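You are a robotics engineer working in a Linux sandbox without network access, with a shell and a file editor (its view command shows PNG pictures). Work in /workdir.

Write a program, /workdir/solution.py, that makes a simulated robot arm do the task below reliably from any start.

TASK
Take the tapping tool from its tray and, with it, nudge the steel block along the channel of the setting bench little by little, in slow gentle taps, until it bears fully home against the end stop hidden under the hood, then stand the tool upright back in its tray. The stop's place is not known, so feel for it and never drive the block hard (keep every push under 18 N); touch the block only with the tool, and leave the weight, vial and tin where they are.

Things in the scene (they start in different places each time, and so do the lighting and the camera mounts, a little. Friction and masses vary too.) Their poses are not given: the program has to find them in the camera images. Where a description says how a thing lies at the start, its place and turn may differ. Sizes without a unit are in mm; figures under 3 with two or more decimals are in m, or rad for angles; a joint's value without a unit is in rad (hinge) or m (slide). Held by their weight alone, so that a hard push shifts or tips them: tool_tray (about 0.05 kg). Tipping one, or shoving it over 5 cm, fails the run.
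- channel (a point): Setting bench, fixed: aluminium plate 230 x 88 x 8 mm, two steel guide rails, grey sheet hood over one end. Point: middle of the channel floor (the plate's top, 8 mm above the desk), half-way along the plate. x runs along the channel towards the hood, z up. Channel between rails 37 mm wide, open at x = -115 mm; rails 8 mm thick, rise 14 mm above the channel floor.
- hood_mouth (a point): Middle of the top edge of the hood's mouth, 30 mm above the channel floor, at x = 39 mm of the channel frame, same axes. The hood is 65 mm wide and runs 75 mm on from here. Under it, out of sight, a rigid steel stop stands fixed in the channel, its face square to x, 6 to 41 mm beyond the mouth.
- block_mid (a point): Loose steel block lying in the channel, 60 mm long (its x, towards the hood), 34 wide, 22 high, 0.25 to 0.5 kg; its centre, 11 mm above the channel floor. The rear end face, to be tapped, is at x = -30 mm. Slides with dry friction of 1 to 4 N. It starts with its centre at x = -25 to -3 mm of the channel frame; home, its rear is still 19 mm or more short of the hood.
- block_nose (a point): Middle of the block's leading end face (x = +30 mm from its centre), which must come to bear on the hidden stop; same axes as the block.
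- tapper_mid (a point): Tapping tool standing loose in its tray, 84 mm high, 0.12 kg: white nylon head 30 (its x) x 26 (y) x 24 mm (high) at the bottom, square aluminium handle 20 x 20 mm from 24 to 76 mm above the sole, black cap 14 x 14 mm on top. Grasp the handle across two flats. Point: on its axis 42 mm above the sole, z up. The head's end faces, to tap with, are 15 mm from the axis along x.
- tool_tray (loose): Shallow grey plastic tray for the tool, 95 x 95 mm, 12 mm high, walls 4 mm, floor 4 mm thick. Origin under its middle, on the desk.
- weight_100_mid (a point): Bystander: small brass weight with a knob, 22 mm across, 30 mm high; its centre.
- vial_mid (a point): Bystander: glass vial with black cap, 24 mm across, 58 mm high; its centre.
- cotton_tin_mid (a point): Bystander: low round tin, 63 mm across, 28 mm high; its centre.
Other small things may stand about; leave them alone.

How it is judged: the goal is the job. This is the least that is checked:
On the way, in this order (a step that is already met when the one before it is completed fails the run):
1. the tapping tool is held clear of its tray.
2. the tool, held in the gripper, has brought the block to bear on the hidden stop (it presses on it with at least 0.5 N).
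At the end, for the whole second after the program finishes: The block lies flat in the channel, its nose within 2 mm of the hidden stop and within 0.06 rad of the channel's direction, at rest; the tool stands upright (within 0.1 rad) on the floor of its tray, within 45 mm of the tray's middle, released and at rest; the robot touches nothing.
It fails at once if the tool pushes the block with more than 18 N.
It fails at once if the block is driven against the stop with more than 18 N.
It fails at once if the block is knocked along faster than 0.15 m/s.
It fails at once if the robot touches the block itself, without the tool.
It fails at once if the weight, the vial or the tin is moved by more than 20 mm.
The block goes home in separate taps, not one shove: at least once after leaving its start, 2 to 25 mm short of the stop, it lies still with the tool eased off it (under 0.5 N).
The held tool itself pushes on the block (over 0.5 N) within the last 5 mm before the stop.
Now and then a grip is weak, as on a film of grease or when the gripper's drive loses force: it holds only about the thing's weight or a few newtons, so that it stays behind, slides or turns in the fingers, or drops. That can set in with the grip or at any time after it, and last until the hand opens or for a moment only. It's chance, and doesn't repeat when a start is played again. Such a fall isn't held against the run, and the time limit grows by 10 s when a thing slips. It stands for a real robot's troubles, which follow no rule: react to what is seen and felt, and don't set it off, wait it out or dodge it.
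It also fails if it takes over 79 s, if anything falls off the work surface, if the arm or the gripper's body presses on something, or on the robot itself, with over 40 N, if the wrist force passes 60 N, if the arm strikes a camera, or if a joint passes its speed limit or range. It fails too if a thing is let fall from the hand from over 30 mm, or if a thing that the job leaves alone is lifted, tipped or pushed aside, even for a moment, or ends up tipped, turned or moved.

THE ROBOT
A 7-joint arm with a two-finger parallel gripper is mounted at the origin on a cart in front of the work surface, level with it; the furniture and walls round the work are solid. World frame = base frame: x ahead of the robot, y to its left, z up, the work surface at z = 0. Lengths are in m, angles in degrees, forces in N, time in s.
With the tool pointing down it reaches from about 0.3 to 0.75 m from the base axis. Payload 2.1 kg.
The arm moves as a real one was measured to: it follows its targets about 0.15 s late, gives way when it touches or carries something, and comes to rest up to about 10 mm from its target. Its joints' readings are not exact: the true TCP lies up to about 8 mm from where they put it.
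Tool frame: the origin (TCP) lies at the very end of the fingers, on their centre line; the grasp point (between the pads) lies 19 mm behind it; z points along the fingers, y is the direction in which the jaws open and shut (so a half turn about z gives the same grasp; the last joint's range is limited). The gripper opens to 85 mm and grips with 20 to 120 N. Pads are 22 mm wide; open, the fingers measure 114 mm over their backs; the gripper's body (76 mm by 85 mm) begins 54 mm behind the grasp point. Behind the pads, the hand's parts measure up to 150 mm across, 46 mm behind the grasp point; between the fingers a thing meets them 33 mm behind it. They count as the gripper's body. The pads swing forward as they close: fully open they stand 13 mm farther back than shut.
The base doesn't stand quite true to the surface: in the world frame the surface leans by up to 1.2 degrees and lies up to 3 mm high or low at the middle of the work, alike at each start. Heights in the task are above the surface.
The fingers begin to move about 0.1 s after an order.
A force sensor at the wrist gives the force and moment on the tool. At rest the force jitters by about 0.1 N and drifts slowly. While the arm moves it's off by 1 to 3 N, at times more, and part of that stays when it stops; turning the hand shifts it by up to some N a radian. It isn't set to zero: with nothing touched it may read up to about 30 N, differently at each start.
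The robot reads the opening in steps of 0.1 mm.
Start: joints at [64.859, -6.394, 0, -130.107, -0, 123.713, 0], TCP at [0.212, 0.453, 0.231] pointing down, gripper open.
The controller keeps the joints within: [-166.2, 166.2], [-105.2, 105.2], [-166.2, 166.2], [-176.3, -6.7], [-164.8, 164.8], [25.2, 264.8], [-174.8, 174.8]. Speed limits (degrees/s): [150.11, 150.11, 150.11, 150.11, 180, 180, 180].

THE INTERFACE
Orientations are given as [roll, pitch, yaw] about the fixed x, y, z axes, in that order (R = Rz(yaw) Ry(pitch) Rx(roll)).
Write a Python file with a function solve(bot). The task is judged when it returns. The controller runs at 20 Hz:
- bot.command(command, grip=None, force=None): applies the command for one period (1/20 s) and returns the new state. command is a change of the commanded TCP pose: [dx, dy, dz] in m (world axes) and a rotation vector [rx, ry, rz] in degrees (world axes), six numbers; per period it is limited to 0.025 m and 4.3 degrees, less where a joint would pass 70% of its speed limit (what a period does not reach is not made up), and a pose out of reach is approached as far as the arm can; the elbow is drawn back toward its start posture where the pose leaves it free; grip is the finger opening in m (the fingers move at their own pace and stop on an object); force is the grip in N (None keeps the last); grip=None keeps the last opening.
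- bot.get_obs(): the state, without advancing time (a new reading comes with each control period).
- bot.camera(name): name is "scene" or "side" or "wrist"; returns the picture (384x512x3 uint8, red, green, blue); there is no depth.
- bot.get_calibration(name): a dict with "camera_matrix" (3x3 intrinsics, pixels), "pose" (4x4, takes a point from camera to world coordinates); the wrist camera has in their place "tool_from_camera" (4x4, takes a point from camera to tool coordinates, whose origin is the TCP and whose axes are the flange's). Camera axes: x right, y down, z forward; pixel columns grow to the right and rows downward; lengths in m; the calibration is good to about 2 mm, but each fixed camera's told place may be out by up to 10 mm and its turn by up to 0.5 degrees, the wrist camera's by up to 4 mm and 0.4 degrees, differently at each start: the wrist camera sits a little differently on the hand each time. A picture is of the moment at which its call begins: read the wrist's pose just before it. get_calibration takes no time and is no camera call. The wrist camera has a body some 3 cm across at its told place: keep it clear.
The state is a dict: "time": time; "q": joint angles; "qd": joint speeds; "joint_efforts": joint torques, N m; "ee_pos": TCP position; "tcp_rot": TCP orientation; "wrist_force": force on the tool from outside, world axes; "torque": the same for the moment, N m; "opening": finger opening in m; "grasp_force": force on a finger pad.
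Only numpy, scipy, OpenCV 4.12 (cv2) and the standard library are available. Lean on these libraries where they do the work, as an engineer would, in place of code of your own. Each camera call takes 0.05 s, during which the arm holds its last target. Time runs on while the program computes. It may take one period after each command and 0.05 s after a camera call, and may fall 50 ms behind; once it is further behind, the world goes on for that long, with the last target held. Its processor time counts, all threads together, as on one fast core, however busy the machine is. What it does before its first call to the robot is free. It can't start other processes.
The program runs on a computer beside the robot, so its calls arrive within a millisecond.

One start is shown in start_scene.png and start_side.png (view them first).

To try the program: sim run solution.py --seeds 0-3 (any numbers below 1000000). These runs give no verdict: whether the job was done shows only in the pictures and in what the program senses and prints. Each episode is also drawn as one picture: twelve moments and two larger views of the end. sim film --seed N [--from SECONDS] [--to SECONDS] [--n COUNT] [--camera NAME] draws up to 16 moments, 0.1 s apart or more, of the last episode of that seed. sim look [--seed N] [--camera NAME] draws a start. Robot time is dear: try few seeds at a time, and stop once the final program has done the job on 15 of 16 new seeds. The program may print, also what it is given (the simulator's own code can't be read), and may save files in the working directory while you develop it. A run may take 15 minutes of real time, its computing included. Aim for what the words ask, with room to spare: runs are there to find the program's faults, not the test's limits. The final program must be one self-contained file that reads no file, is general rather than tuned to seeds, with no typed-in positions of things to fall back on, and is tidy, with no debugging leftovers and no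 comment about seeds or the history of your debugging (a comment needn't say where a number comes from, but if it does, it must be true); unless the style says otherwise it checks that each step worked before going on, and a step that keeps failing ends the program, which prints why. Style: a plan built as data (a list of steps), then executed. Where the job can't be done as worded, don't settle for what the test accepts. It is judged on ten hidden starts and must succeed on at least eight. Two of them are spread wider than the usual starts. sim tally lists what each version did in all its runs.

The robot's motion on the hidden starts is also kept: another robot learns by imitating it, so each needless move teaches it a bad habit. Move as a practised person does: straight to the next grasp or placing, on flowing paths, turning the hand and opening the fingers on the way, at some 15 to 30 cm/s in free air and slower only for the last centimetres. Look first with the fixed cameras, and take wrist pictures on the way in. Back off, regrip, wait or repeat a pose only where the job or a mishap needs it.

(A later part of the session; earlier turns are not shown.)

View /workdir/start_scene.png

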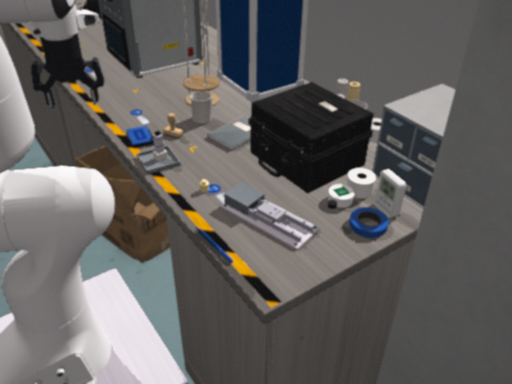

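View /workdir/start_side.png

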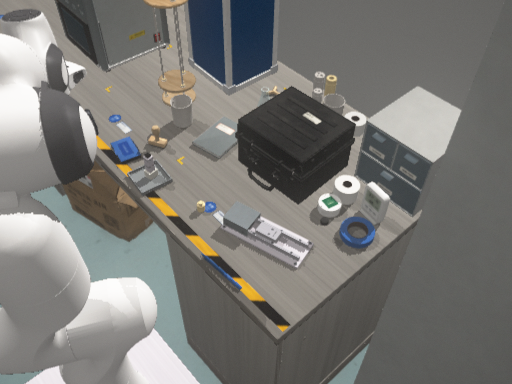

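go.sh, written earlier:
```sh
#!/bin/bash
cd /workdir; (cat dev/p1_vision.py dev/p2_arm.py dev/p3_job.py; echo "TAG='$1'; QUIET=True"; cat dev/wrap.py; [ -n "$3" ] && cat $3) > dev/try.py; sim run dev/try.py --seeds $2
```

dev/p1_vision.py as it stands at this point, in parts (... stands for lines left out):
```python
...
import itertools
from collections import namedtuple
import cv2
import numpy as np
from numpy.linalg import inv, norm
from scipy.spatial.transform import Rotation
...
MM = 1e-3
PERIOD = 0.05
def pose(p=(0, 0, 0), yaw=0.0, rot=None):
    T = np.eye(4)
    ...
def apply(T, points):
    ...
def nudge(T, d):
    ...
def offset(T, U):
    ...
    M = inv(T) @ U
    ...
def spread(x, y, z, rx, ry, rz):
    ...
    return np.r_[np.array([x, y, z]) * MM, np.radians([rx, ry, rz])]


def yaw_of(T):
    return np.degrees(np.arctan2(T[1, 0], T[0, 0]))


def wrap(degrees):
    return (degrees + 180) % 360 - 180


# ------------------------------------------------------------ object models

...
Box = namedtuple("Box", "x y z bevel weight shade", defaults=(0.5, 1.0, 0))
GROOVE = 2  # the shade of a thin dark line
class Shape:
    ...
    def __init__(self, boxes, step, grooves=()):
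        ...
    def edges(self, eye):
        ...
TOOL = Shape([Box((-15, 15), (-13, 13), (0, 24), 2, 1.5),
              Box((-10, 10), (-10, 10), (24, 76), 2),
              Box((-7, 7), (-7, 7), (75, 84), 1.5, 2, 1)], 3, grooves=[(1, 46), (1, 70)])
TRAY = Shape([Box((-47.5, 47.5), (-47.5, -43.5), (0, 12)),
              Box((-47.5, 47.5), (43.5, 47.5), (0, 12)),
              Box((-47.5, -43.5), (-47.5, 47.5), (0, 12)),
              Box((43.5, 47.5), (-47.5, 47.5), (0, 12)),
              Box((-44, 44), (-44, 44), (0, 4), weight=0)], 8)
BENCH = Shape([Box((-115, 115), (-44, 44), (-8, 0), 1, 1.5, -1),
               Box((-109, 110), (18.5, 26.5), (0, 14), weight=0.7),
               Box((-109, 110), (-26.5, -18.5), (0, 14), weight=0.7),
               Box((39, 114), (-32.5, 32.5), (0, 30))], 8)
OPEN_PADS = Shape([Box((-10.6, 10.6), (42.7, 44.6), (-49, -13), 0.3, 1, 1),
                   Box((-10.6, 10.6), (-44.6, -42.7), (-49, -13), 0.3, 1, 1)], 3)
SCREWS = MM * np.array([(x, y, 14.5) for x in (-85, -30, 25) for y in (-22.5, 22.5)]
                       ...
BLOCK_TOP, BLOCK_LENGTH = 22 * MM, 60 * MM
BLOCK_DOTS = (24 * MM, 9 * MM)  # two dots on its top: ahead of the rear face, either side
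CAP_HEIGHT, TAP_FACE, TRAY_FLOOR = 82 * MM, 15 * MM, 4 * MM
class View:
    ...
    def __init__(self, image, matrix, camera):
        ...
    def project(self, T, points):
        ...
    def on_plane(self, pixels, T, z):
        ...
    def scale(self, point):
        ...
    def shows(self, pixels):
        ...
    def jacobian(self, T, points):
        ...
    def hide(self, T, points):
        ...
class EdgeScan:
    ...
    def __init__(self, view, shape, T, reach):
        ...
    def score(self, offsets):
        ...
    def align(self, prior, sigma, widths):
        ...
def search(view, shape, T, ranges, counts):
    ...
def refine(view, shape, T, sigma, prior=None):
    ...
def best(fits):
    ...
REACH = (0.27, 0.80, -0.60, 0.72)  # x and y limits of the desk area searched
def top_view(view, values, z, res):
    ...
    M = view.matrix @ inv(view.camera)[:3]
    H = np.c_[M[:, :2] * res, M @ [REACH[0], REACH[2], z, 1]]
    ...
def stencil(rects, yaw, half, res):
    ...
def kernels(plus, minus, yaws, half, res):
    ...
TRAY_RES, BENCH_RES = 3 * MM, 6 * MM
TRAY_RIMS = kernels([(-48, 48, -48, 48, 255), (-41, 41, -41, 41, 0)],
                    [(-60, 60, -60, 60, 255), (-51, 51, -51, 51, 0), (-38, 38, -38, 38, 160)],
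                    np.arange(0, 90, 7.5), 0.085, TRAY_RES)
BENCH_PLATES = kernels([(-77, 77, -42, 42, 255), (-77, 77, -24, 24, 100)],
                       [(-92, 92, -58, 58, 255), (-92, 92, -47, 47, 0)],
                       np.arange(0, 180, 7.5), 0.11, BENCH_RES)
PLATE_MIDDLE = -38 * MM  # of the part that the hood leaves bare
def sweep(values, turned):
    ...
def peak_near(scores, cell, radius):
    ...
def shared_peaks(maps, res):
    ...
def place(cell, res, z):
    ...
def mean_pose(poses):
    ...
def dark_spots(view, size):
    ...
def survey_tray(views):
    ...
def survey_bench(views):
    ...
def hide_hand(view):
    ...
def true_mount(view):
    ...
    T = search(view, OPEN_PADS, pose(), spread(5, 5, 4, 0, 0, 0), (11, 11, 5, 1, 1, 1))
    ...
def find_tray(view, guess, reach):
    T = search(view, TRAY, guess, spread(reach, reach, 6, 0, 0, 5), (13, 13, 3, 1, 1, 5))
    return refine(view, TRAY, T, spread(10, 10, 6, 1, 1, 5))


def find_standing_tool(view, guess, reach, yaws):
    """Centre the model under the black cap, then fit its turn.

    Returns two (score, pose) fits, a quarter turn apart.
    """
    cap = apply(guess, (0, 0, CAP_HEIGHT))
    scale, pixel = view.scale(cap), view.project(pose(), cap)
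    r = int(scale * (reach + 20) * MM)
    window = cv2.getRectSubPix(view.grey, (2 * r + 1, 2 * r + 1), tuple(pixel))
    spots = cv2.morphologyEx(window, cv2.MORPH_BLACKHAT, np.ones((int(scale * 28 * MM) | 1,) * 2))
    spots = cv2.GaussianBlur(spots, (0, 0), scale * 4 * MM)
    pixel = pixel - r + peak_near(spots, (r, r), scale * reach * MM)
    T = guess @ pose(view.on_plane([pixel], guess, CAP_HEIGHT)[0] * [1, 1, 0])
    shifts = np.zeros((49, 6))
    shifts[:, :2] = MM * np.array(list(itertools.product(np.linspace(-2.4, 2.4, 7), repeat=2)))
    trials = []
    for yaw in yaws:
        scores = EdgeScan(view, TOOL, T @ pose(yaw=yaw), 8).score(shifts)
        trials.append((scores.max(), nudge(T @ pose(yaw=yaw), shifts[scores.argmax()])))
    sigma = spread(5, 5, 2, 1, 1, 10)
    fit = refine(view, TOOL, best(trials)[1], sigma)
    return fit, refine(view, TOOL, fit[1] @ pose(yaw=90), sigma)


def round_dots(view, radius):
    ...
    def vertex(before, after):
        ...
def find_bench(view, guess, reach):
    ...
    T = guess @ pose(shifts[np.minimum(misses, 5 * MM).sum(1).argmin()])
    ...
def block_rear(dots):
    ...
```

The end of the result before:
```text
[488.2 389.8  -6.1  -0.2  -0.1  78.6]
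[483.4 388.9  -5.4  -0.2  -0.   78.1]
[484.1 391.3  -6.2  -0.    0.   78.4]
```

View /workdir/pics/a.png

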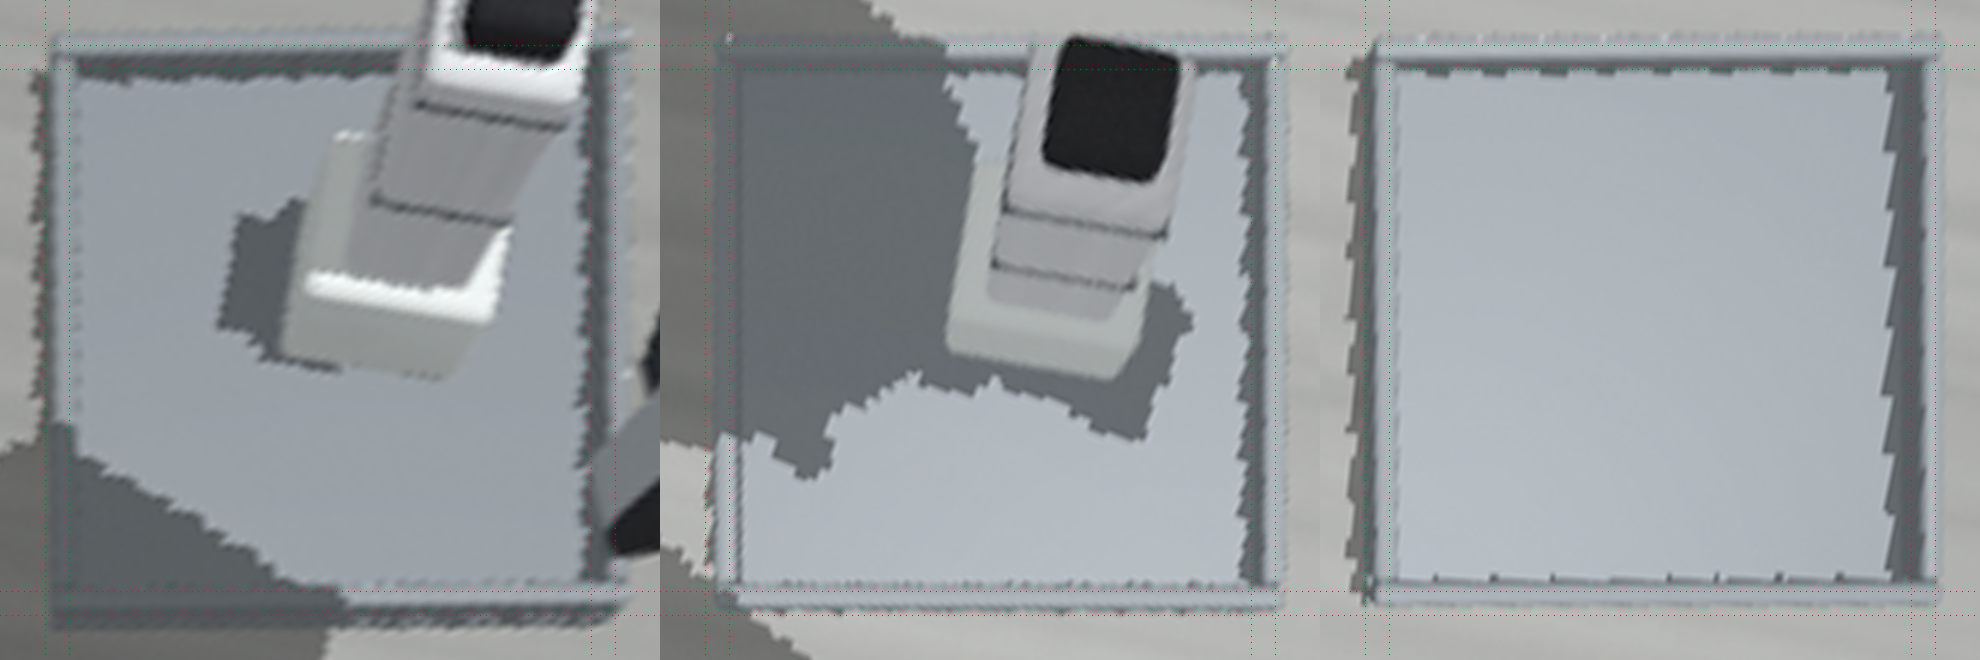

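```bash
cd /workdir; python3 - <<'E'
s=open('dev/p1_vision.py').read()
s=s.replace('''    T = search(view, TRAY, guess, spread(reach, reach, 6, 0, 0, 5), (13, 13, 3, 1, 1, 5))
    return refine(view, TRAY, T, spread(10, 10, 6, 1, 1, 5))''','''    """Fit the tray's place and turn; its rim's shadows make it a poor gauge of height."""
    T = search(view, TRAY, guess, spread(reach, reach, 0, 0, 0, 6), (15, 15, 1, 1, 1, 5))
    return refine(view, TRAY, T, spread(10, 10, 0.1, 0.1, 0.1, 5))''')
s=s.replace('''    sigma = spread(5, 5, 2, 1, 1, 10)
    fit = refine(view, TOOL, best(trials)[1], sigma)
    return fit, refine(view, TOOL, fit[1] @ pose(yaw=90), sigma)
''','''    sigma = spread(5, 5, 5, 1, 1, 10)
    fit = refine(view, TOOL, best(trials)[1], sigma)
    return fit, refine(view, TOOL, fit[1] @ pose(yaw=90), sigma)


def find_held_tool(view, guess, pivot):
    """Fit the tool between the pads, where it can slide, or turn about the pivot (a height on it)."""
    sigma = spread(1, 3, 5, 4, 1, 1)
    fit = refine(view, TOOL, guess, sigma)
    if fit[0] < 0.45:
        trials = [nudge(guess @ pose((0, 0, pivot)), spread(0, 0, 0, turn, 0, 0)) @ pose((0, 0, slide * MM - pivot))
                  for slide in (0, -7, -14, -21) for turn in range(-18, 19, 6)]
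        start = max(trials, key=lambda T: EdgeScan(view, TOOL, T, 1).score(np.zeros((1, 6)))[0])
        fit = best([fit, refine(view, TOOL, refine(view, TOOL, start, sigma)[1], sigma)])
    return fit
''')
s=s.replace('''def wrap(degrees)''','''def tilt_of(T):
    return np.degrees(np.arccos(np.clip(T[2, 2], -1, 1)))


def levelled(T):
    return pose(T[:3, 3], yaw_of(T))


def raised(T, height):
    return pose((0, 0, height)) @ T


def wrap(degrees)''')
open('dev/p1_vision.py','w').write(s)
E
cat > dev/p3_job.py <<'E'


# ------------------------------------------------------------------ the job

GRIP_HEIGHT = 59 * MM    # of the grasp point above the tool's sole
PAD_DEPTH = 19 * MM      # of the grasp point behind the TCP
# The jaws shut along the tapping direction, so that a pad backs every tap.
TOOL_TO_HAND = pose((0, 0, GRIP_HEIGHT - PAD_DEPTH), -90) @ np.diag([1.0, -1, -1, 1])
OPEN, GRIP_FORCE = 55 * MM, 70
CARRY_HEIGHT = 75 * MM   # of the sole above the desk
TAP_HEIGHT = 6 * MM      # of the sole above the channel floor
TAP_SPEED, EASE_SPEED = 22 * MM, 35 * MM
TAP_BITE = 4.5 * MM      # the arm's lag adds about 3 mm
HOME_FORCE, FORCE_CAP = 8.0, 11.5
HOME_RANGE = (-20 * MM, 25 * MM)  # where the block's rear can be when it is home
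UP = np.array([0.0, 0.0, 1.0])


class Mishap(Exception):
    """A step did not work."""


class Slipped(Mishap):
    """The tool has moved in the fingers."""


class Lost(Mishap):
    """The tool is neither in the fingers nor where it was believed to be."""


def f6(T): return np.r_[T[:3,3]*1e3,Rotation.from_matrix(T[:3,:3]).as_euler('xyz',degrees=True)].round(1) #DBG
np.set_printoptions(precision=1,suppress=True,linewidth=200) #DBG
class Job:
    """What is known of the scene, and the actions that the plan's steps run."""

    def __init__(self, bot):
        self.bot, self.arm = bot, Arm(bot)
        wrist = bot.get_calibration("wrist")
        self.matrix, self.mount = wrist["camera_matrix"], np.array(wrist["tool_from_camera"])
        self.tray = self.bench = None
        self.tool = None     # where the tool was last seen
        self.held = None     # its pose in the hand, while gripped
        self.gripped = None  # the same, as first gripped
        self.rear = None     # x of the block's rear face in the channel
        self.home = False

    # -- sensing

    def fixed_view(self, name):
        calibration = self.bot.get_calibration(name)
        return View(self.bot.camera(name), calibration["camera_matrix"], calibration["pose"])

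    def look(self):
        """A wrist picture taken without stopping; a held tool is checked in it, then masked."""
        self.tick()
        hand = self.arm.hand
        image = self.bot.camera("wrist")
        self.tick()
        view = View(image, self.matrix, hand @ self.mount)
        hide_hand(view)
        if self.held is not None:
            score, tool = find_held_tool(view, hand @ self.held, GRIP_HEIGHT)
            DBG('held %.2f'%score, offset(self.held if self.gripped is None else self.gripped, inv(hand)@tool)*[1e3,1e3,1e3,57,57,57], self.arm.obs['opening'], round(self.arm.obs['grasp_force'],1)) #DBG
            if score < 0.35:
                raise Slipped("the tool is not seen in place between the pads")
            self.tool, self.held = tool, inv(hand) @ tool
            if self.gripped is None:
                self.gripped = self.held
            moved = offset(self.gripped, self.held)
            if norm(moved[:3]) > 4 * MM or norm(moved[3:]) > np.radians(4):
                raise Slipped("the tool has moved between the pads")
            view.hide(tool, TOOL.corners)
        return view

    def tick(self):
        self.arm.tick()
        if self.held is not None:
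            if self.arm.obs["opening"] < 12 * MM:
                raise Lost("the tool has left the fingers")
            self.tool = self.arm.hand @ self.held
            if self.arm.obs["grasp_force"] < 0.3 * GRIP_FORCE:
                raise Slipped("the grip has gone slack")

    def wait(self, seconds):
        end = self.arm.time + seconds - 1e-3
        while self.arm.time < end:
            self.tick()

    def watch(self, until, use=None):
        """Keep moving, with a picture every quarter second, until `until` seconds of motion remain."""
        while self.arm.remaining > until + 0.1:
            view = self.look()
            if use:
                use(view)
            self.wait(min(0.1, self.arm.remaining - until))
        self.wait(self.arm.remaining - until)

    def see_bench(self, view, reach):
        screws, bench, rear = find_bench(view, self.bench, reach)
        DBG('bench', screws, f6(bench), rear and round(rear*1e3,1)) #DBG
        if screws < (6 if reach > 10 else 5):
            return False
        self.bench = levelled(bench)
        self.rear = self.rear if rear is None else rear
        return True

    def in_channel(self):
        """Middle of the lower edge of the tool's leading face, in the channel's axes."""
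        return (inv(self.bench) @ self.tool)[:3, 3] + [TAP_FACE, 0, 0]

    # -- poses

    def grasp(self):
        """The hand's pose on the standing tool, the way round that needs the least turning."""
        options = [self.tool @ pose(yaw=turn) @ TOOL_TO_HAND for turn in (0, 180)]
        return min(options, key=lambda T: abs(wrap(yaw_of(T) - 0.6 * self.arm.goal[5])))

    def channel_pose(self, x, height):
        """The hand's pose for the tool's face at x, with the wrist camera on the robot's side."""
        options = [self.bench @ pose((x - TAP_FACE, 0, height), turn) @ inv(self.held) for turn in (0, 180)]
        return min(options, key=lambda T: abs(yaw_of(T)))

    # -- actions

    def survey(self):
        views = [self.fixed_view(name) for name in ("side", "scene")]
        pads = View(self.bot.camera("wrist"), self.matrix, self.mount)
        tray_score, self.tray, self.tool = survey_tray(views)
        bench_score, self.bench = survey_bench(views)
        DBG('survey %.2f %.2f'%(tray_score,bench_score),f6(self.tray),f6(self.tool),f6(self.bench)) #DBG
        if tray_score < 0.12 or bench_score < 0.3:
            raise Mishap("the fixed cameras do not show the tray and the bench")
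        self.mount = true_mount(pads)
        self.arm.sense()

    def fly_to_tool(self):
        """Head for a point over the tool, and learn on the way how its oblong head is turned."""
        arm = self.arm
        arm.grip, arm.force = OPEN, GRIP_FORCE
        above = hand_pose(np.r_[self.tool[:3, 3] + 135 * MM * UP, 0, 0, arm.goal[5]])
        self.wait(0.42 * arm.glide(above))
        lead, fits = 0.0, 0
        while fits < 3 or (abs(lead) < 0.12 and fits < 5):
            if arm.remaining < -1:
                raise Lost("the wrist camera does not show the tool standing")
            view = self.look()
            pair = find_standing_tool(view, self.tool, 10 if fits else 28, range(0, 90, 10))
            DBG('tool %.2f %.2f'%(pair[0][0],pair[1][0]),f6(best(pair)[1])) #DBG
            if best(pair)[0] < 0.42:
                continue
            same, other = sorted(pair, key=lambda fit: abs(wrap(2 * (yaw_of(fit[1]) - yaw_of(self.tool)))))
            lead += same[0] - other[0]
            if not fits:
                self.tray = pose(same[1][:3, 3] - self.tool[:3, 3]) @ self.tray
            self.tool, lead = levelled((same if lead > 0 else other)[1]), abs(lead)
            fits += 1
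        turning = arm.glide(raised(self.grasp(), 95 * MM), least=max(arm.remaining, 0.5))
        self.wait(turning - 0.9)
        arm.shift(-95 * MM * UP, 1.3)
        self.wait(0.3)

    def settle_on_handle(self):
        """Correct the way down to the handle from close pictures."""
        arm, fits = self.arm, 0
        while arm.remaining > 0.3 or not fits:
            view = self.look()
            score, tool = find_standing_tool(view, self.tool, 8, (0,))[0]
            DBG('close %.2f'%score,f6(tool)) #DBG
            if score > 0.42:
                self.tool, fits = levelled(tool), fits + 1
                arm.glide(self.grasp())
            elif not fits and arm.remaining < 0.65:
                raise Lost("the tool is not under the hand")
            if not fits or arm.remaining <= 0.45:
                if fits: break
        self.wait(arm.remaining)
        for _ in range(30):
            miss = offset(self.grasp(), arm.hand)
            if norm(miss[:2]) < 2.5 * MM and abs(miss[2]) < 3 * MM and norm(miss[3:]) < np.radians(3):
                DBG('miss',miss*[1e3,1e3,1e3,57,57,57]) #DBG
                return
            self.tick()
        raise Mishap("the hand does not reach the handle")

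    def grip(self):
        arm = self.arm
        arm.grip = 0.0
        for _ in range(30):
            self.tick()
            if arm.obs["opening"] < 23 * MM and arm.obs["grasp_force"] > 0.5 * GRIP_FORCE:
                break
        if not 17 * MM < arm.obs["opening"] < 23 * MM:
            raise Lost("the fingers did not shut on the handle")
        held = inv(arm.hand) @ self.tool
        centred = min((inv(TOOL_TO_HAND) @ pose(yaw=turn) for turn in (0, 180)), key=lambda T: norm(T - held))
        self.held, self.gripped = nudge(centred, offset(centred, held) * [0, 1, 1, 1, 0, 0]), None
        self.look()

    def note_tray(self, view):
        score, tray = find_tray(view, self.tray, 16)
        DBG('tray %.2f'%score,f6(tray)) #DBG
        if score > 0.3:
            self.tray = levelled(tray)

    def lift(self):
        """Start upward, and see that the tool comes along."""
        self.arm.shift((CARRY_HEIGHT - self.tool[2, 3]) * UP, 0.8)
        self.wait(0.2)
        self.look()

    def carry_to_channel(self):
        arm, seen = self.arm, []

        def entry(height):
            return self.channel_pose((-56 * MM if self.rear is None else self.rear) - 8 * MM, height)

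        def steer(view):
            if norm((self.tool - self.bench)[:2, 3]) < 0.2 and self.see_bench(view, 8 if seen else 26):
                seen.append(True)
                arm.glide(entry(height), least=min(max(arm.remaining, 0.4), 0.6))

        height = CARRY_HEIGHT - 8 * MM
        arm.glide(entry(height))
        end = arm.time + arm.remaining
        while arm.time < end - 0.6 or not seen:
            if arm.time > end + 1:
                raise Mishap("the wrist camera does not show the bench")
            steer(self.look())
            self.wait(0.05)
        arm.shift((TAP_HEIGHT + 20 * MM - height) * UP, 0.9)
        height, end = TAP_HEIGHT + 20 * MM, arm.time + 0.9
        while True:
            steer(self.look()) if arm.time < end - 0.3 else self.tick()
            miss = inv(self.bench)[:3, :3] @ (arm.hand - entry(height))[:3, 3]
            if arm.time > end - 0.3 and abs(miss[0]) < 4 * MM and abs(miss[1]) < 2.5 * MM:
                break
            if arm.time > end + 2:
                raise Mishap("the tool does not line up with the channel")
        DBG('entry miss',miss*1e3) #DBG
        arm.glide(entry(TAP_HEIGHT), least=0.6)
        rest = arm.wrist_force
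        while arm.remaining > -0.1:
            self.tick()
            if (arm.wrist_force - rest)[2] > 6:
                raise Mishap("the tool met something on the way into the channel")

    def tap(self):
        """Press forward by one bite, then ease off.  Returns whether the block stood firm."""
        arm, ahead = self.arm, self.bench[:3, 0]
        rest, track, firm = arm.wrist_force, [self.in_channel()[0]], False
        start = arm.goal[:3]
        target = (track[0] + 8 * MM if self.rear is None else max(self.rear, track[0])) + TAP_BITE
        while track[-1] < target and not firm:
            arm.shift(ahead * TAP_SPEED * PERIOD, 3 * PERIOD)
            self.tick()
            track.append(self.in_channel()[0])
            push = (rest - arm.wrist_force) @ ahead
            stalled = track[-1] - track[-6:][0] < 1 * MM
            firm = push > (HOME_FORCE if stalled else FORCE_CAP)
            DBG('   P',self.in_channel()*1e3,round(push,1)) #DBG
            if (arm.goal[:3] - start) @ ahead - (track[-1] - track[0]) > 30 * MM:
                raise Mishap("the tool is held up, but no push is felt")
        if firm:
            arm.halt()
        for _ in range(40):
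            arm.shift(-ahead * EASE_SPEED * PERIOD * (1.5 if firm else 1), 2 * PERIOD)
            self.tick()
            track.append(self.in_channel()[0])
            DBG('   R',self.in_channel()*1e3,round((rest - arm.wrist_force) @ ahead,1)) #DBG
            if track[-1] < max(track) - (1 * MM if firm else 0.2 * MM):
                break
        arm.halt()
        self.rear = max(track)
        return firm

    def tap_home(self):
        arm = self.arm
        arm.loose_axis = self.bench[:3, 0]
        for _ in range(16):
            firm = self.tap()
            felt = self.rear
            self.see_bench(self.look(), 8)
            DBG('tap',firm,round(felt*1e3,1),round(self.rear*1e3,1),self.in_channel()*1e3) #DBG
            if firm:
                if felt < HOME_RANGE[0] or abs(felt - self.rear) > 5 * MM:
                    raise Mishap("the tool is held up by something other than the stop")
                self.home = True
                return
            if self.rear > HOME_RANGE[1]:
                break
            arm.shift(-self.bench[:3, 1:3] @ (inv(self.bench)[1:3, :3] @ (hand_pose(arm.goal) - self.channel_pose(0, TAP_HEIGHT))[:3, 3]), 0.4)
        raise Mishap("no stop was felt")

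    def carry_to_tray(self):
        arm = self.arm

        def over_tray(height):
            return pose(self.tray[:3, 3] + (TRAY_FLOOR + height) * UP, yaw) @ inv(self.held)

        yaw = yaw_of(self.tool)
        self.wait(0.1)
        arm.glide(over_tray(CARRY_HEIGHT - TRAY_FLOOR))
        self.watch(0.7)
        self.note_tray(self.look())
        arm.glide(over_tray(CARRY_HEIGHT - TRAY_FLOOR), least=0.6)
        arm.shift((TRAY_FLOOR + 4 * MM - CARRY_HEIGHT) * UP, 1.1)
        self.watch(0.2)

    def touch_down(self):
        """Lower the tool until its sole is felt to bear."""
        arm = self.arm
        arm.loose_axis = UP
        rest = arm.wrist_force
        for _ in range(50):
            arm.shift(-25 * MM * PERIOD * UP, 3 * PERIOD)
            self.tick()
            DBG('   D',round((self.tool-self.tray)[2,3]*1e3,1),(arm.wrist_force - rest)) #DBG
            if (arm.wrist_force - rest)[2] > 3:
                arm.halt(back=0.1)
                return
        raise Mishap("nothing is felt under the tool")

    def let_go(self):
        arm = self.arm
        self.held, arm.grip = None, OPEN
        for _ in range(20):
            self.tick()
            if arm.obs["opening"] > 35 * MM:
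                return
        raise Mishap("the fingers do not open")

    def withdraw(self):
        arm = self.arm
        arm.shift(75 * MM * UP, 0.8)
        self.wait(0.7)
        score, tool = best(find_standing_tool(self.look(), levelled(self.tool), 12, (0,)))
        DBG('end %.2f'%score,f6(tool),f6(self.tray)) #DBG
        if score < 0.4 or tilt_of(tool) > 5 or norm((tool - self.tray)[:2, 3]) > 30 * MM:
            raise Lost("the tool is not seen standing in its tray")


def solve(bot):
    job = Job(bot)
    try:
        for f in (job.survey,job.fly_to_tool,job.settle_on_handle,job.grip,job.lift,job.carry_to_channel,job.tap_home,job.lift,job.carry_to_tray,job.touch_down,job.let_go,job.withdraw):
            DBG('==',f.__name__); job.arm.loose_axis=np.zeros(3); f()
            if f==job.grip: job.tray[2,3]=job.tool[2,3]-TRAY_FLOOR
        print('done')
    except Mishap as e:
        DBG('MISHAP',e); job.held=None; job.arm.halt()
        for i in range(15):
            job.look(); DBG(job.arm.obs['opening'],job.arm.obs['grasp_force'],job.arm.wrist_force)
        print('MISHAP',e)
E
dev/go.sh b 1-4; for f in data/run_b_*.txt; do echo $f; grep -v '   [PRD]' $f | cut -c1-130; done
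```

```text
seed 1: ran (7.93 s, 0.13 s of it while the program computed)
  peaks (forces smoothed over 0.04 s; joint_speed as a share of its limit): {'wrist_N': 4.09, 'joint_speed': 0.35}
  printed:
    /workdir/data/run_b_113 [6.63] MISHAP the grip has gone slack
seed 2: ran (22.12 s, 0.12 s of it while the program computed)
  peaks (forces smoothed over 0.04 s; joint_speed as a share of its limit): {'wrist_N': 9.35, 'joint_speed': 0.39}
  printed:
    /workdir/data/run_b_280 [20.82] done
seed 3: ran (19.45 s, 0.15 s of it while the program computed)
  peaks (forces smoothed over 0.04 s; joint_speed as a share of its limit): {'wrist_N': 9.33, 'joint_speed': 0.36}
  printed:
    /workdir/data/run_b_436 [18.15] done
seed 4: ran (19.93 s, 0.18 s of it while the program computed)
  peaks (forces smoothed over 0.04 s; joint_speed as a share of its limit): {'wrist_N': 9.02, 'joint_speed': 0.42}
  printed:
    /workdir/data/run_b_514 [18.63] done
seed 1 drawn, picture: /workdir/pics/film_20_1.png
seed 2 drawn, picture: /workdir/pics/film_20_2.png
seed 3 drawn, picture: /workdir/pics/film_20_3.png
seed 4 drawn, picture: /workdir/pics/film_20_4.png
4 run
data/run_b_113.txt
[0.00] == survey
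[0.28] survey 0.31 0.43 [486. 399.   0.   0.   0.   0.] [492.  394.5   4.    0.    0.    0. ] [525.9 197.7   8.    0.   -0.  107.2
[0.28] == fly_to_tool
[1.18] tool 0.60 0.48 [501.4 402.7   5.3   0.6   0.3  15.4]
[1.33] tool 0.60 0.46 [500.4 402.9   5.8   0.4   0.1  14.7]
[1.48] tool 0.70 0.44 [499.9 403.6   5.    0.6   0.   16.8]
[1.83] == settle_on_handle
[1.98] close 0.60 [497.6 404.2   4.6   0.1  -0.2  17. ]
[2.13] close 0.57 [497.2 404.2   4.2   0.1  -0.3  17.2]
[2.28] close 0.53 [497.1 404.2   4.7   0.   -0.6  16.9]
[2.43] close 0.59 [496.8 404.2   6.3   0.4  -0.9  16.5]
[3.73] miss [ 1.2  2.1  2.6  0.1  0.1 -0.5]
[3.73] == grip
[4.23] held 0.66 [ 0.1  0.6  1.   0.4 -0.  -0.1] 0.019152000000000002 70.8
[4.23] == lift
[4.38] MISHAP the grip has gone slack
[4.53] 0.019950000000000002 5.788910016417503 [ 1.7 -5.9 -3.8]
[4.68] 0.019950000000000002 5.531800165772438 [ 1.7 -6.1 -3.7]
[4.83] 0.019950000000000002 5.475406274199486 [ 1.7 -5.8 -3.4]
[4.98] 0.019950000000000002 5.457075610756874 [ 1.7 -5.9 -3.4]
[5.13] 0.019950000000000002 5.466395393013954 [ 1.8 -5.8 -3.4]
[5.28] 0.019950000000000002 5.482639968395233 [ 1.7 -5.8 -3.3]
[5.43] 0.019950000000000002 5.492805540561676 [ 1.9 -5.8 -3.2]
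[5.58] 0.019950000000000002 5.503496825695038 [ 1.8 -5.8 -3. ]
[5.73] 0.019950000000000002 5.516647920012474 [ 1.8 -5.8 -3. ]
[5.88] 0.019950000000000002 5.682880282402039 [ 1.8 -5.8 -2.9]
[6.03] 0.019950000000000002 5.69453202188015 [ 1.8 -5.9 -2.8]
[6.18] 0.019950000000000002 5.69997176527977 [ 2.  -5.9 -2.7]
[6.33] 0.019950000000000002 5.698888152837753 [ 2.  -5.8 -2.8]
[6.48] 0.019950000000000002 5.700252056121826 [ 2.2 -5.8 -2.9]
[6.63] 0.019950000000000002 5.714971125125885 [ 2.3 -5.8 -2.8]
[6.63] MISHAP the grip has gone slack
data/run_b_280.txt
[0.00] == survey
[0.27] survey 0.31 0.60 [492. 441.   0.   0.   0.   0.] [495. 444.   4.   0.   0.   0.] [468.  176.6   8.    0.    0.   73.4]
[0.27] == fly_to_tool
[1.17] tool 0.57 0.66 [502.1 434.2   4.6   0.5  -0.8 101.2]
[1.32] tool 0.65 0.53 [500.4 434.4   6.    0.2  -0.8 101.3]
[1.47] tool 0.61 0.53 [500.3 434.8   5.6   0.1  -0.7 102.1]
[2.02] == settle_on_handle
[2.17] close 0.28 [497.9 431.8   4.    0.1  -0.4  97.7]
[2.32] close 0.61 [497.1 435.9   4.9   0.1  -0.7 100.2]
[2.47] close 0.64 [497.2 435.8   5.2  -0.2  -0.7 100.3]
[2.62] close 0.69 [497.2 435.9   5.4  -0.2  -0.7  99.7]
[3.02] miss [-0.6 -1.1  0.  -0.1 -0.2 -1.4]
[3.02] == grip
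[3.52] held 0.69 [ 0.2  0.7  2.2 -0.4 -0.2  0.1] 0.019152000000000002 69.4
[3.52] == lift
[3.87] held 0.69 [ 0.   0.   0.1 -0.  -0.   0.1] 0.019152000000000002 68.9
[3.87] == carry_to_channel
[4.02] held 0.69 [ 0.1 -0.   0.  -0.  -0.   0.1] 0.019152000000000002 68.8
[4.22] held 0.68 [ 0.1 -0.   0.3 -0.1 -0.  -0. ] 0.019152000000000002 68.8
[4.42] held 0.69 [ 0.1 -0.1  0.3 -0.2 -0.  -0. ] 0.019152000000000002 68.7
[4.62] held 0.70 [ 0.  -0.1  0.2 -0.1 -0.   0. ] 0.019152000000000002 68.7
[4.82] held 0.68 [ 0.2  0.   0.5 -0.2 -0.1 -0. ] 0.019152000000000002 68.7
[4.82] bench 3 [468.  166.9  10.   -0.5   0.2  73.4] None
[5.02] held 0.67 [ 0.1 -0.   0.2 -0.1 -0.1 -0. ] 0.019152000000000002 68.7
[5.02] bench 5 [468.9 167.1   9.9  -0.   -0.5  72.5] -49.1
[5.22] held 0.68 [ 0.1 -0.   0.2 -0.1 -0.1 -0.1] 0.019152000000000002 68.8
[5.22] bench 9 [469.8 166.    8.8  -0.1  -0.8  72.9] -48.9
[5.42] held 0.63 [ 0.2  0.3 -0.   0.3 -0.2 -0.3] 0.019152000000000002 68.8
[5.42] bench 7 [470.9 165.8   7.4   0.1  -0.   72.9] -49.2
[5.57] held 0.64 [ 0.2 -0.   0.3 -0.2 -0.1 -0.2] 0.019152000000000002 68.8
[5.57] bench 8 [471.5 165.8   7.8  -0.4   0.2  72.8] None
[5.72] held 0.62 [ 0.2  0.   0.5 -0.2 -0.1 -0.1] 0.019152000000000002 68.8
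[5.72] bench 8 [471.6 165.7   8.2  -0.2   0.4  72.5] -48.9
[5.87] held 0.65 [ 0.5  0.   0.7 -0.3 -0.3 -0.1] 0.019152000000000002 68.8
[5.87] bench 7 [471.8 166.    8.3  -0.4   0.7  72.7] -49.1
[6.02] held 0.66 [ 0.2  0.   0.5 -0.2 -0.1 -0.2] 0.019152000000000002 68.8
[6.02] bench 7 [471.6 166.1   8.6  -0.4   0.9  72.6] -49.1
[6.37] entry miss [-1.9  2.   2.4]
[7.07] == tap_home
[8.27] held 0.63 [ 0.3  0.4  0.5  0.1 -0.2 -0.3] 0.019152000000000002 68.8
[8.27] bench 6 [471.  166.7   9.2   0.3  -0.3  72.7] -40.8
[8.27] tap False -40.2 -40.8 [-41.7  -0.2   5. ]
[9.27] held 0.62 [ 0.3  0.4  0.5  0.1 -0.2 -0.3] 0.019152000000000002 68.8
[9.27] bench 5 [471.2 166.9   8.   -0.    0.8  72.8] -33.7
[9.27] tap False -32.8 -33.7 [-34.6  -0.3   8.1]
[10.37] held 0.64 [ 0.4  0.4  0.5  0.1 -0.3 -0.4] 0.019152000000000002 68.8
[10.37] bench 6 [471.2 167.1   7.2   0.5   0.6  72.9] -25.0
[10.37] tap False -24.7 -25.0 [-26.1  -1.6   6. ]
[11.47] held 0.63 [ 0.4  0.5  0.3  0.3 -0.3 -0.3] 0.019152000000000002 68.8
[11.47] bench 7 [470.9 167.1   6.9   0.9   0.8  72.8] -17.0
[11.47] tap False -16.8 -17.0 [-17.7   0.2   5.9]
[12.67] held 0.62 [ 0.5  0.4  0.6  0.  -0.3 -0.4] 0.019152000000000002 68.8
[12.67] bench 6 [471.  167.2   6.8   0.7   0.7  72.9] -9.1
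[12.67] tap False -9.0 -9.1 [-9.6  0.4  6.4]
[14.02] held 0.62 [ 0.5  0.3  0.6  0.  -0.3 -0.3] 0.019152000000000002 68.8
[14.02] bench 6 [471.  167.1   6.6   0.5   0.5  73. ] -0.6
[14.02] tap False -0.6 -0.6 [-1.6  0.1  5.5]
[15.32] held 0.63 [ 0.4  0.6  0.1  0.4 -0.3 -0.2] 0.019152000000000002 68.8
[15.32] bench 6 [471.  167.1   6.3   0.4   0.4  73.1] None
[15.32] tap False 6.9 6.9 [6.4 1.5 6.1]
[16.87] held 0.63 [ 0.5  0.4  0.4  0.1 -0.4 -0.1] 0.019152000000000002 69.0
[16.87] bench 6 [471.  166.9   6.3   0.4   0.4  73.1] None
[16.87] tap True 6.9 6.9 [5.1 1.3 4.9]
[16.87] == lift
[17.22] held 0.66 [ 0.3  0.2  0.3  0.  -0.2  0. ] 0.019152000000000002 69.0
[17.22] == carry_to_tray
[17.47] held 0.65 [ 0.2  0.   0.3 -0.1 -0.2 -0. ] 0.019152000000000002 69.0
[17.72] held 0.63 [ 0.3  0.   0.4 -0.1 -0.2  0. ] 0.019152000000000002 69.0
[17.97] held 0.62 [ 0.3  0.   0.6 -0.2 -0.2 -0. ] 0.019152000000000002 69.0
[18.22] held 0.67 [ 0.   0.   0.4 -0.2  0.  -0.1] 0.019152000000000002 69.0
[18.47] held 0.67 [ 0.   0.1  0.3 -0.1 -0.  -0.2] 0.019152000000000002 69.0
[18.47] tray 0.52 [498.3 431.4   3.8   0.   -0.    3.8]
[18.62] held 0.65 [ 0.   0.   0.5 -0.2  0.  -0.2] 0.019152000000000002 69.0
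[18.87] held 0.64 [-0.   0.   0.4 -0.2  0.  -0.2] 0.019152000000000002 69.0
[19.12] held 0.66 [ 0.   0.   0.4 -0.2 -0.  -0.2] 0.019152000000000002 69.0
[19.37] held 0.69 [ 0.   0.   0.4 -0.2 -0.  -0.2] 0.019152000000000002 69.0
[19.37] == touch_down
[19.72] == let_go
[19.97] == withdraw
[20.82] end 0.66 [500.6 431.8   7.7  -0.4  -0.8  71.7] [498.3 431.4   3.8   0.    0.    3.8]
[20.82] done
data/run_b_436.txt
[0.00] == survey
[0.30] survey 0.34 0.44 [457.5 390.    0.    0.    0.   15. ] [453.  391.5   4.    0.    0.    0. ] [512.1  14.1   8.    0.    0. 
[0.30] == fly_to_tool
[1.15] tool 0.63 0.47 [464.8 403.    5.1   0.5   0.1   5.5]
[1.30] tool 0.30 0.47 [462.8 403.1   4.7   1.1  -0.2  95.8]
[1.45] tool 0.49 0.56 [ 463.2  404.5    4.5   -0.8   -0.1 -173.1]
[1.60] tool 0.25 0.32 [463.3 405.8  -1.1  -1.    0.2 -79.7]
[1.75] tool 0.69 0.48 [ 461.8  404.7    4.9   -0.2    0.4 -174.7]
[2.05] == settle_on_handle
[2.20] close 0.65 [ 461.1  404.9    3.9   -0.1    0.5 -174.4]
[2.35] close 0.64 [ 460.7  404.8    4.3   -0.2    0.5 -174.4]
[2.50] close 0.64 [ 460.4  404.7    5.8   -0.5    0.6 -174.9]
[2.65] close 0.73 [ 460.   405.     5.9   -0.5    0.7 -174.4]
[3.65] miss [ 1.9  1.5  2.2  0.2  0.3 -0.4]
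[3.65] == grip
[4.15] held 0.72 [-0.  -0.7  0.9 -0.6  0.1  0.1] 0.019152000000000002 69.8
[4.15] == lift
[4.50] held 0.72 [ 0.  -0.  -0.  -0.   0.   0.1] 0.019152000000000002 69.8
[4.50] == carry_to_channel
[4.65] held 0.72 [ 0.  -0.  -0.  -0.  -0.   0.1] 0.019152000000000002 69.7
[4.85] held 0.72 [ 0.  -0.   0.  -0.  -0.   0.2] 0.019152000000000002 69.7
[5.05] held 0.70 [ 0.   0.   0.   0.  -0.   0.2] 0.019152000000000002 69.7
[5.25] held 0.70 [ 0.1 -0.   0.  -0.  -0.1  0.2] 0.019152000000000002 69.7
[5.45] held 0.70 [ 0.1 -0.  -0.   0.  -0.1  0.2] 0.019152000000000002 69.7
[5.65] held 0.70 [ 0.   0.   0.1 -0.  -0.1  0.2] 0.019152000000000002 69.6
[5.85] held 0.70 [ 0.   0.   0.1 -0.1 -0.1  0.2] 0.019152000000000002 69.6
[6.05] held 0.69 [ 0.1  0.   0.2 -0.1 -0.1  0.2] 0.019152000000000002 69.6
[6.05] bench 3 [517.2  16.2   7.1   0.1  -0.3  92.8] -39.7
[6.25] held 0.71 [ 0.   0.   0.2 -0.  -0.1  0.2] 0.019152000000000002 69.6
[6.25] bench 6 [517.7  15.5   7.6  -0.2  -1.   93.1] -38.7
[6.45] held 0.68 [ 0.1  0.   0.1 -0.  -0.1  0.2] 0.019152000000000002 69.6
[6.45] bench 7 [518.1  14.9   7.5   0.8   0.   92.9] -39.1
[6.65] held 0.67 [ 0.1 -0.  -0.  -0.  -0.1  0.2] 0.019152000000000002 69.6
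[6.65] bench 7 [518.4  14.6   5.8   0.5   0.3  93.1] None
[6.85] held 0.61 [ 0.2 -0.   0.  -0.  -0.2  0.2] 0.019152000000000002 69.6
[6.85] bench 8 [518.9  14.    6.1  -0.    0.5  92.8] -38.7
[7.00] held 0.62 [ 0.1 -0.  -0.   0.  -0.1  0.3] 0.019152000000000002 69.6
[7.00] bench 7 [518.9  14.1   5.4  -0.1   0.7  92.7] -38.7
[7.15] held 0.59 [ 0.  -0.  -0.  -0.  -0.1  0.3] 0.019152000000000002 69.6
[7.15] bench 7 [518.6  13.8   6.4   0.1   1.2  92.6] -38.9
[7.30] held 0.60 [ 0.  -0.  -0.2  0.1 -0.1  0.3] 0.019152000000000002 69.6
[7.30] bench 7 [518.   14.3   7.4   0.7  -0.   92.9] -39.0
[7.45] held 0.59 [ 0.  -0.1 -0.3  0.1 -0.1  0.3] 0.019152000000000002 69.6
[7.45] bench 6 [518.4  14.2   6.5   0.1   1.3  92.5] -38.6
[7.55] entry miss [-0.5  2.3  4.1]
[8.30] == tap_home
[9.40] held 0.58 [ 0.3  0.  -0.   0.  -0.3  0.3] 0.019152000000000002 69.6
[9.40] bench 6 [518.5  15.5   4.9  -0.1   0.8  92.9] -32.5
[9.40] tap False -31.1 -32.5 [-33.8  -2.1   5.5]
[10.55] held 0.58 [ 0.4  0.1 -0.1  0.2 -0.3  0.3] 0.019152000000000002 69.6
[10.55] bench 5 [518.9  15.5   5.3  -0.7   0.6  93. ] None
[10.55] tap False -23.6 -23.6 [-25.3   0.8   5.6]
[11.70] held 0.57 [ 0.4  0.1 -0.1  0.1 -0.3  0.4] 0.019152000000000002 69.6
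[11.70] bench 6 [519.   15.9   6.2  -1.3  -0.6  92.7] -15.3
[11.70] tap False -15.0 -15.3 [-17.1  -0.4   5.1]
[13.45] held 0.57 [ 0.4  0.2 -0.1  0.2 -0.4  0.4] 0.019152000000000002 69.8
[13.45] bench 6 [518.1  15.3   7.    0.4   0.6  92.7] None
[13.45] tap True -11.0 -11.0 [-13.   -0.1   5. ]
[13.45] == lift
[13.80] held 0.58 [ 0.1  0.  -0.2  0.1 -0.1  0.4] 0.019152000000000002 69.8
[13.80] == carry_to_tray
[14.05] held 0.62 [ 0.  -0.  -0.2  0.1 -0.1  0.4] 0.019152000000000002 69.8
[14.30] held 0.61 [ 0.1  0.1  0.1  0.1 -0.1  0.4] 0.019152000000000002 69.8
[14.55] held 0.63 [ 0.   0.1  0.5 -0.1 -0.   0.3] 0.019152000000000002 69.8
[14.80] held 0.69 [-0.   0.1  0.2 -0.1 -0.   0.3] 0.019152000000000002 69.8
[15.05] held 0.72 [-0.   0.   0.2 -0.1 -0.   0.2] 0.019152000000000002 69.8
[15.30] held 0.72 [-0.1  0.1  0.2 -0.  -0.   0.2] 0.019152000000000002 69.8
[15.55] held 0.72 [-0.1  0.1  0.1  0.  -0.   0.2] 0.019152000000000002 69.8
[15.75] held 0.72 [-0.1  0.   0.2 -0.  -0.   0.2] 0.019152000000000002 69.8
[15.75] tray 0.46 [467.5 401.2   3.4  -0.    0.   15.2]
[15.90] held 0.72 [-0.1  0.   0.1 -0.1  0.   0.1] 0.019152000000000002 69.8
[16.15] held 0.72 [-0.1  0.   0.1 -0.   0.   0.1] 0.019152000000000002 69.8
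[16.40] held 0.71 [-0.1 -0.   0.1 -0.   0.   0.1] 0.019152000000000002 69.8
[16.65] held 0.71 [-0.2  0.   0.1 -0.   0.   0. ] 0.019152000000000002 69.8
[16.65] == touch_down
[17.05] == let_go
[17.30] == withdraw
[18.15] end 0.72 [470.3 401.8   6.3  -0.6  -0.5  91.7] [467.5 401.2   3.4   0.    0.   15.2]
[18.15] done
data/run_b_514.txt
[0.00] == survey
[0.33] survey 0.29 0.54 [466.5 381.    0.    0.    0.   82.5] [480.  391.5   4.    0.    0.    0. ] [481.2 143.8   8.    0.    0. 
[0.33] == fly_to_tool
[1.23] tool 0.56 0.45 [496.3 394.4   6.8   0.6   0.8   1.2]
[1.38] tool 0.58 0.43 [494.9 394.6   8.1   0.7   0.5   2.1]
[1.53] tool 0.56 0.44 [494.9 394.7   7.5   0.6   0.3   1.9]
[1.83] == settle_on_handle
[1.98] close 0.65 [494.9 395.8   4.8   0.3  -0.4  -0.1]
[2.13] close 0.56 [495.1 395.9   4.2   0.2  -0.8  -0.8]
[2.28] close 0.74 [494.2 395.9   4.5   0.4  -0.5   0.2]
[2.43] close 0.75 [494.1 396.    5.2   0.4  -0.7  -0.1]
[2.83] miss [ 1.4  1.3  0.8  0.2 -0.4 -0.6]
[2.83] == grip
[3.33] held 0.72 [-0.   0.5  1.4  0.6  0.   0.3] 0.019152000000000002 69.1
[3.33] == lift
[3.68] held 0.71 [-0.  -0.   0.1  0.1  0.   0.1] 0.019152000000000002 68.8
[3.68] == carry_to_channel
[3.83] held 0.71 [-0.  -0.   0.1  0.1  0.   0.2] 0.019152000000000002 68.7
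[4.03] held 0.71 [-0.  -0.   0.2  0.1  0.   0.2] 0.019152000000000002 68.7
[4.23] held 0.70 [-0.   0.   0.2  0.1  0.   0.2] 0.019152000000000002 68.7
[4.43] held 0.70 [-0.  -0.   0.2  0.1  0.   0.2] 0.019152000000000002 68.8
[4.63] held 0.71 [-0.  -0.   0.3  0.1  0.   0.2] 0.019152000000000002 68.7
[4.83] held 0.68 [-0.  -0.   0.2  0.1  0.   0.1] 0.019152000000000002 68.7
[4.83] bench 2 [487.2 144.2   9.5   0.    0.   74.8] None
[5.03] held 0.68 [-0.1 -0.1  0.1 -0.   0.1  0.1] 0.019152000000000002 68.7
[5.03] bench 3 [493.8 155.9   0.3   0.3  -0.6  72.1] None
[5.23] held 0.68 [-0.  -0.   0.1  0.   0.1 -0.1] 0.019152000000000002 68.7
[5.23] bench 6 [494.  143.2   9.    0.5   0.3  72.7] -36.3
[5.43] held 0.70 [-0.1  0.   0.3  0.1  0.1 -0.1] 0.019152000000000002 68.7
[5.43] bench 5 [494.2 143.    8.1   0.3  -0.9  73.2] None
[5.63] held 0.67 [ 0.1 -0.   0.2  0.   0.   0. ] 0.019152000000000002 68.7
[5.63] bench 5 [494.3 142.8   8.1   0.4  -0.4  73.2] None
[5.78] held 0.67 [ 0.1  0.1  0.2  0.2 -0.   0. ] 0.019152000000000002 68.7
[5.78] bench 8 [494.5 142.4   7.2   0.2   0.2  72.9] None
[5.93] held 0.69 [-0.   0.1  0.2  0.1  0.1  0. ] 0.019152000000000002 68.7
[5.93] bench 8 [494.8 142.3   7.   -0.1   0.3  72.8] -35.9
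[6.08] held 0.68 [-0.1  0.   0.4  0.2  0.2  0. ] 0.019152000000000002 68.7
[6.08] bench 7 [494.5 142.2   7.3  -0.1   0.7  72.6] -35.9
[6.53] entry miss [-2.1  2.   2.6]
[7.23] == tap_home
[8.38] held 0.68 [-0.1 -0.   0.4  0.2  0.2  0. ] 0.019152000000000002 68.8
[8.38] bench 4 [494.4 143.3   5.1   0.1  -0.2  73.2] -27.6
[8.38] tap False -27.0 -27.0 [-28.1   0.    5.4]
[9.43] held 0.69 [-0.2 -0.   0.5  0.2  0.2  0. ] 0.019152000000000002 68.8
[9.43] bench 4 [494.4 143.3   6.9  -0.4   0.3  72.9] -19.9
[9.43] tap False -18.6 -18.6 [-20.   -1.1   6.1]
[10.53] held 0.69 [-0.1 -0.   0.4  0.2  0.2  0. ] 0.019152000000000002 68.8
[10.53] bench 4 [494.2 143.2   6.5  -0.    0.4  72.9] -10.5
[10.53] tap False -9.5 -9.5 [-11.   -1.5   5.4]
[11.68] held 0.69 [-0.1  0.   0.4  0.2  0.2  0.1] 0.019152000000000002 68.8
[11.68] bench 4 [494.2 143.2   6.5   0.2   0.5  72.8] -2.5
[11.68] tap False -1.7 -1.7 [-2.6  0.4  6.1]
[12.98] held 0.70 [-0.1  0.   0.4  0.2  0.1  0. ] 0.019152000000000002 68.8
[12.98] bench 5 [494.  143.2   5.9   0.1   0.   73.3] None
[12.98] tap False 7.2 7.2 [ 5.1 -1.3  7.2]
[14.78] held 0.67 [-0.2 -0.   0.5  0.2  0.2  0. ] 0.019152000000000002 69.0
[14.78] bench 6 [493.9 142.7   5.6   0.1  -0.5  73.4] None
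[14.78] tap True 7.2 7.2 [5.5 0.7 5.9]
[14.78] == lift
[15.13] held 0.71 [0.  0.1 0.3 0.2 0.1 0.1] 0.019152000000000002 69.0
[15.13] == carry_to_tray
[15.38] held 0.70 [0.1 0.1 0.1 0.1 0.1 0. ] 0.019152000000000002 69.1
[15.63] held 0.70 [0.  0.1 0.2 0.1 0.1 0.1] 0.019152000000000002 69.1
[15.88] held 0.69 [0.1 0.1 0.1 0.1 0.  0. ] 0.019152000000000002 69.0
[16.13] held 0.69 [ 0.  -0.1  0.1 -0.1  0.1 -0. ] 0.019152000000000002 69.0
[16.28] held 0.71 [0.1 0.  0.2 0.1 0.  0.1] 0.019152000000000002 69.0
[16.28] tray 0.45 [483.2 384.4   2.8  -0.   -0.   85.1]
[16.43] held 0.68 [ 0.2 -0.   0.1  0.  -0.  -0. ] 0.019152000000000002 69.0
[16.68] held 0.68 [ 0.2  0.1  0.   0.  -0.  -0. ] 0.019152000000000002 69.0
[16.93] held 0.71 [ 0.2  0.1  0.   0.  -0.1 -0. ] 0.019152000000000002 69.0
[17.18] held 0.70 [ 0.2  0.1  0.   0.1 -0.1 -0. ] 0.019152000000000002 69.0
[17.18] == touch_down
[17.53] == let_go
[17.78] == withdraw
[18.63] end 0.68 [ 485.5  384.3    5.1    0.3    0.6 -107.9] [483.2 384.4   2.8   0.    0.   85.1]
[18.63] done
```

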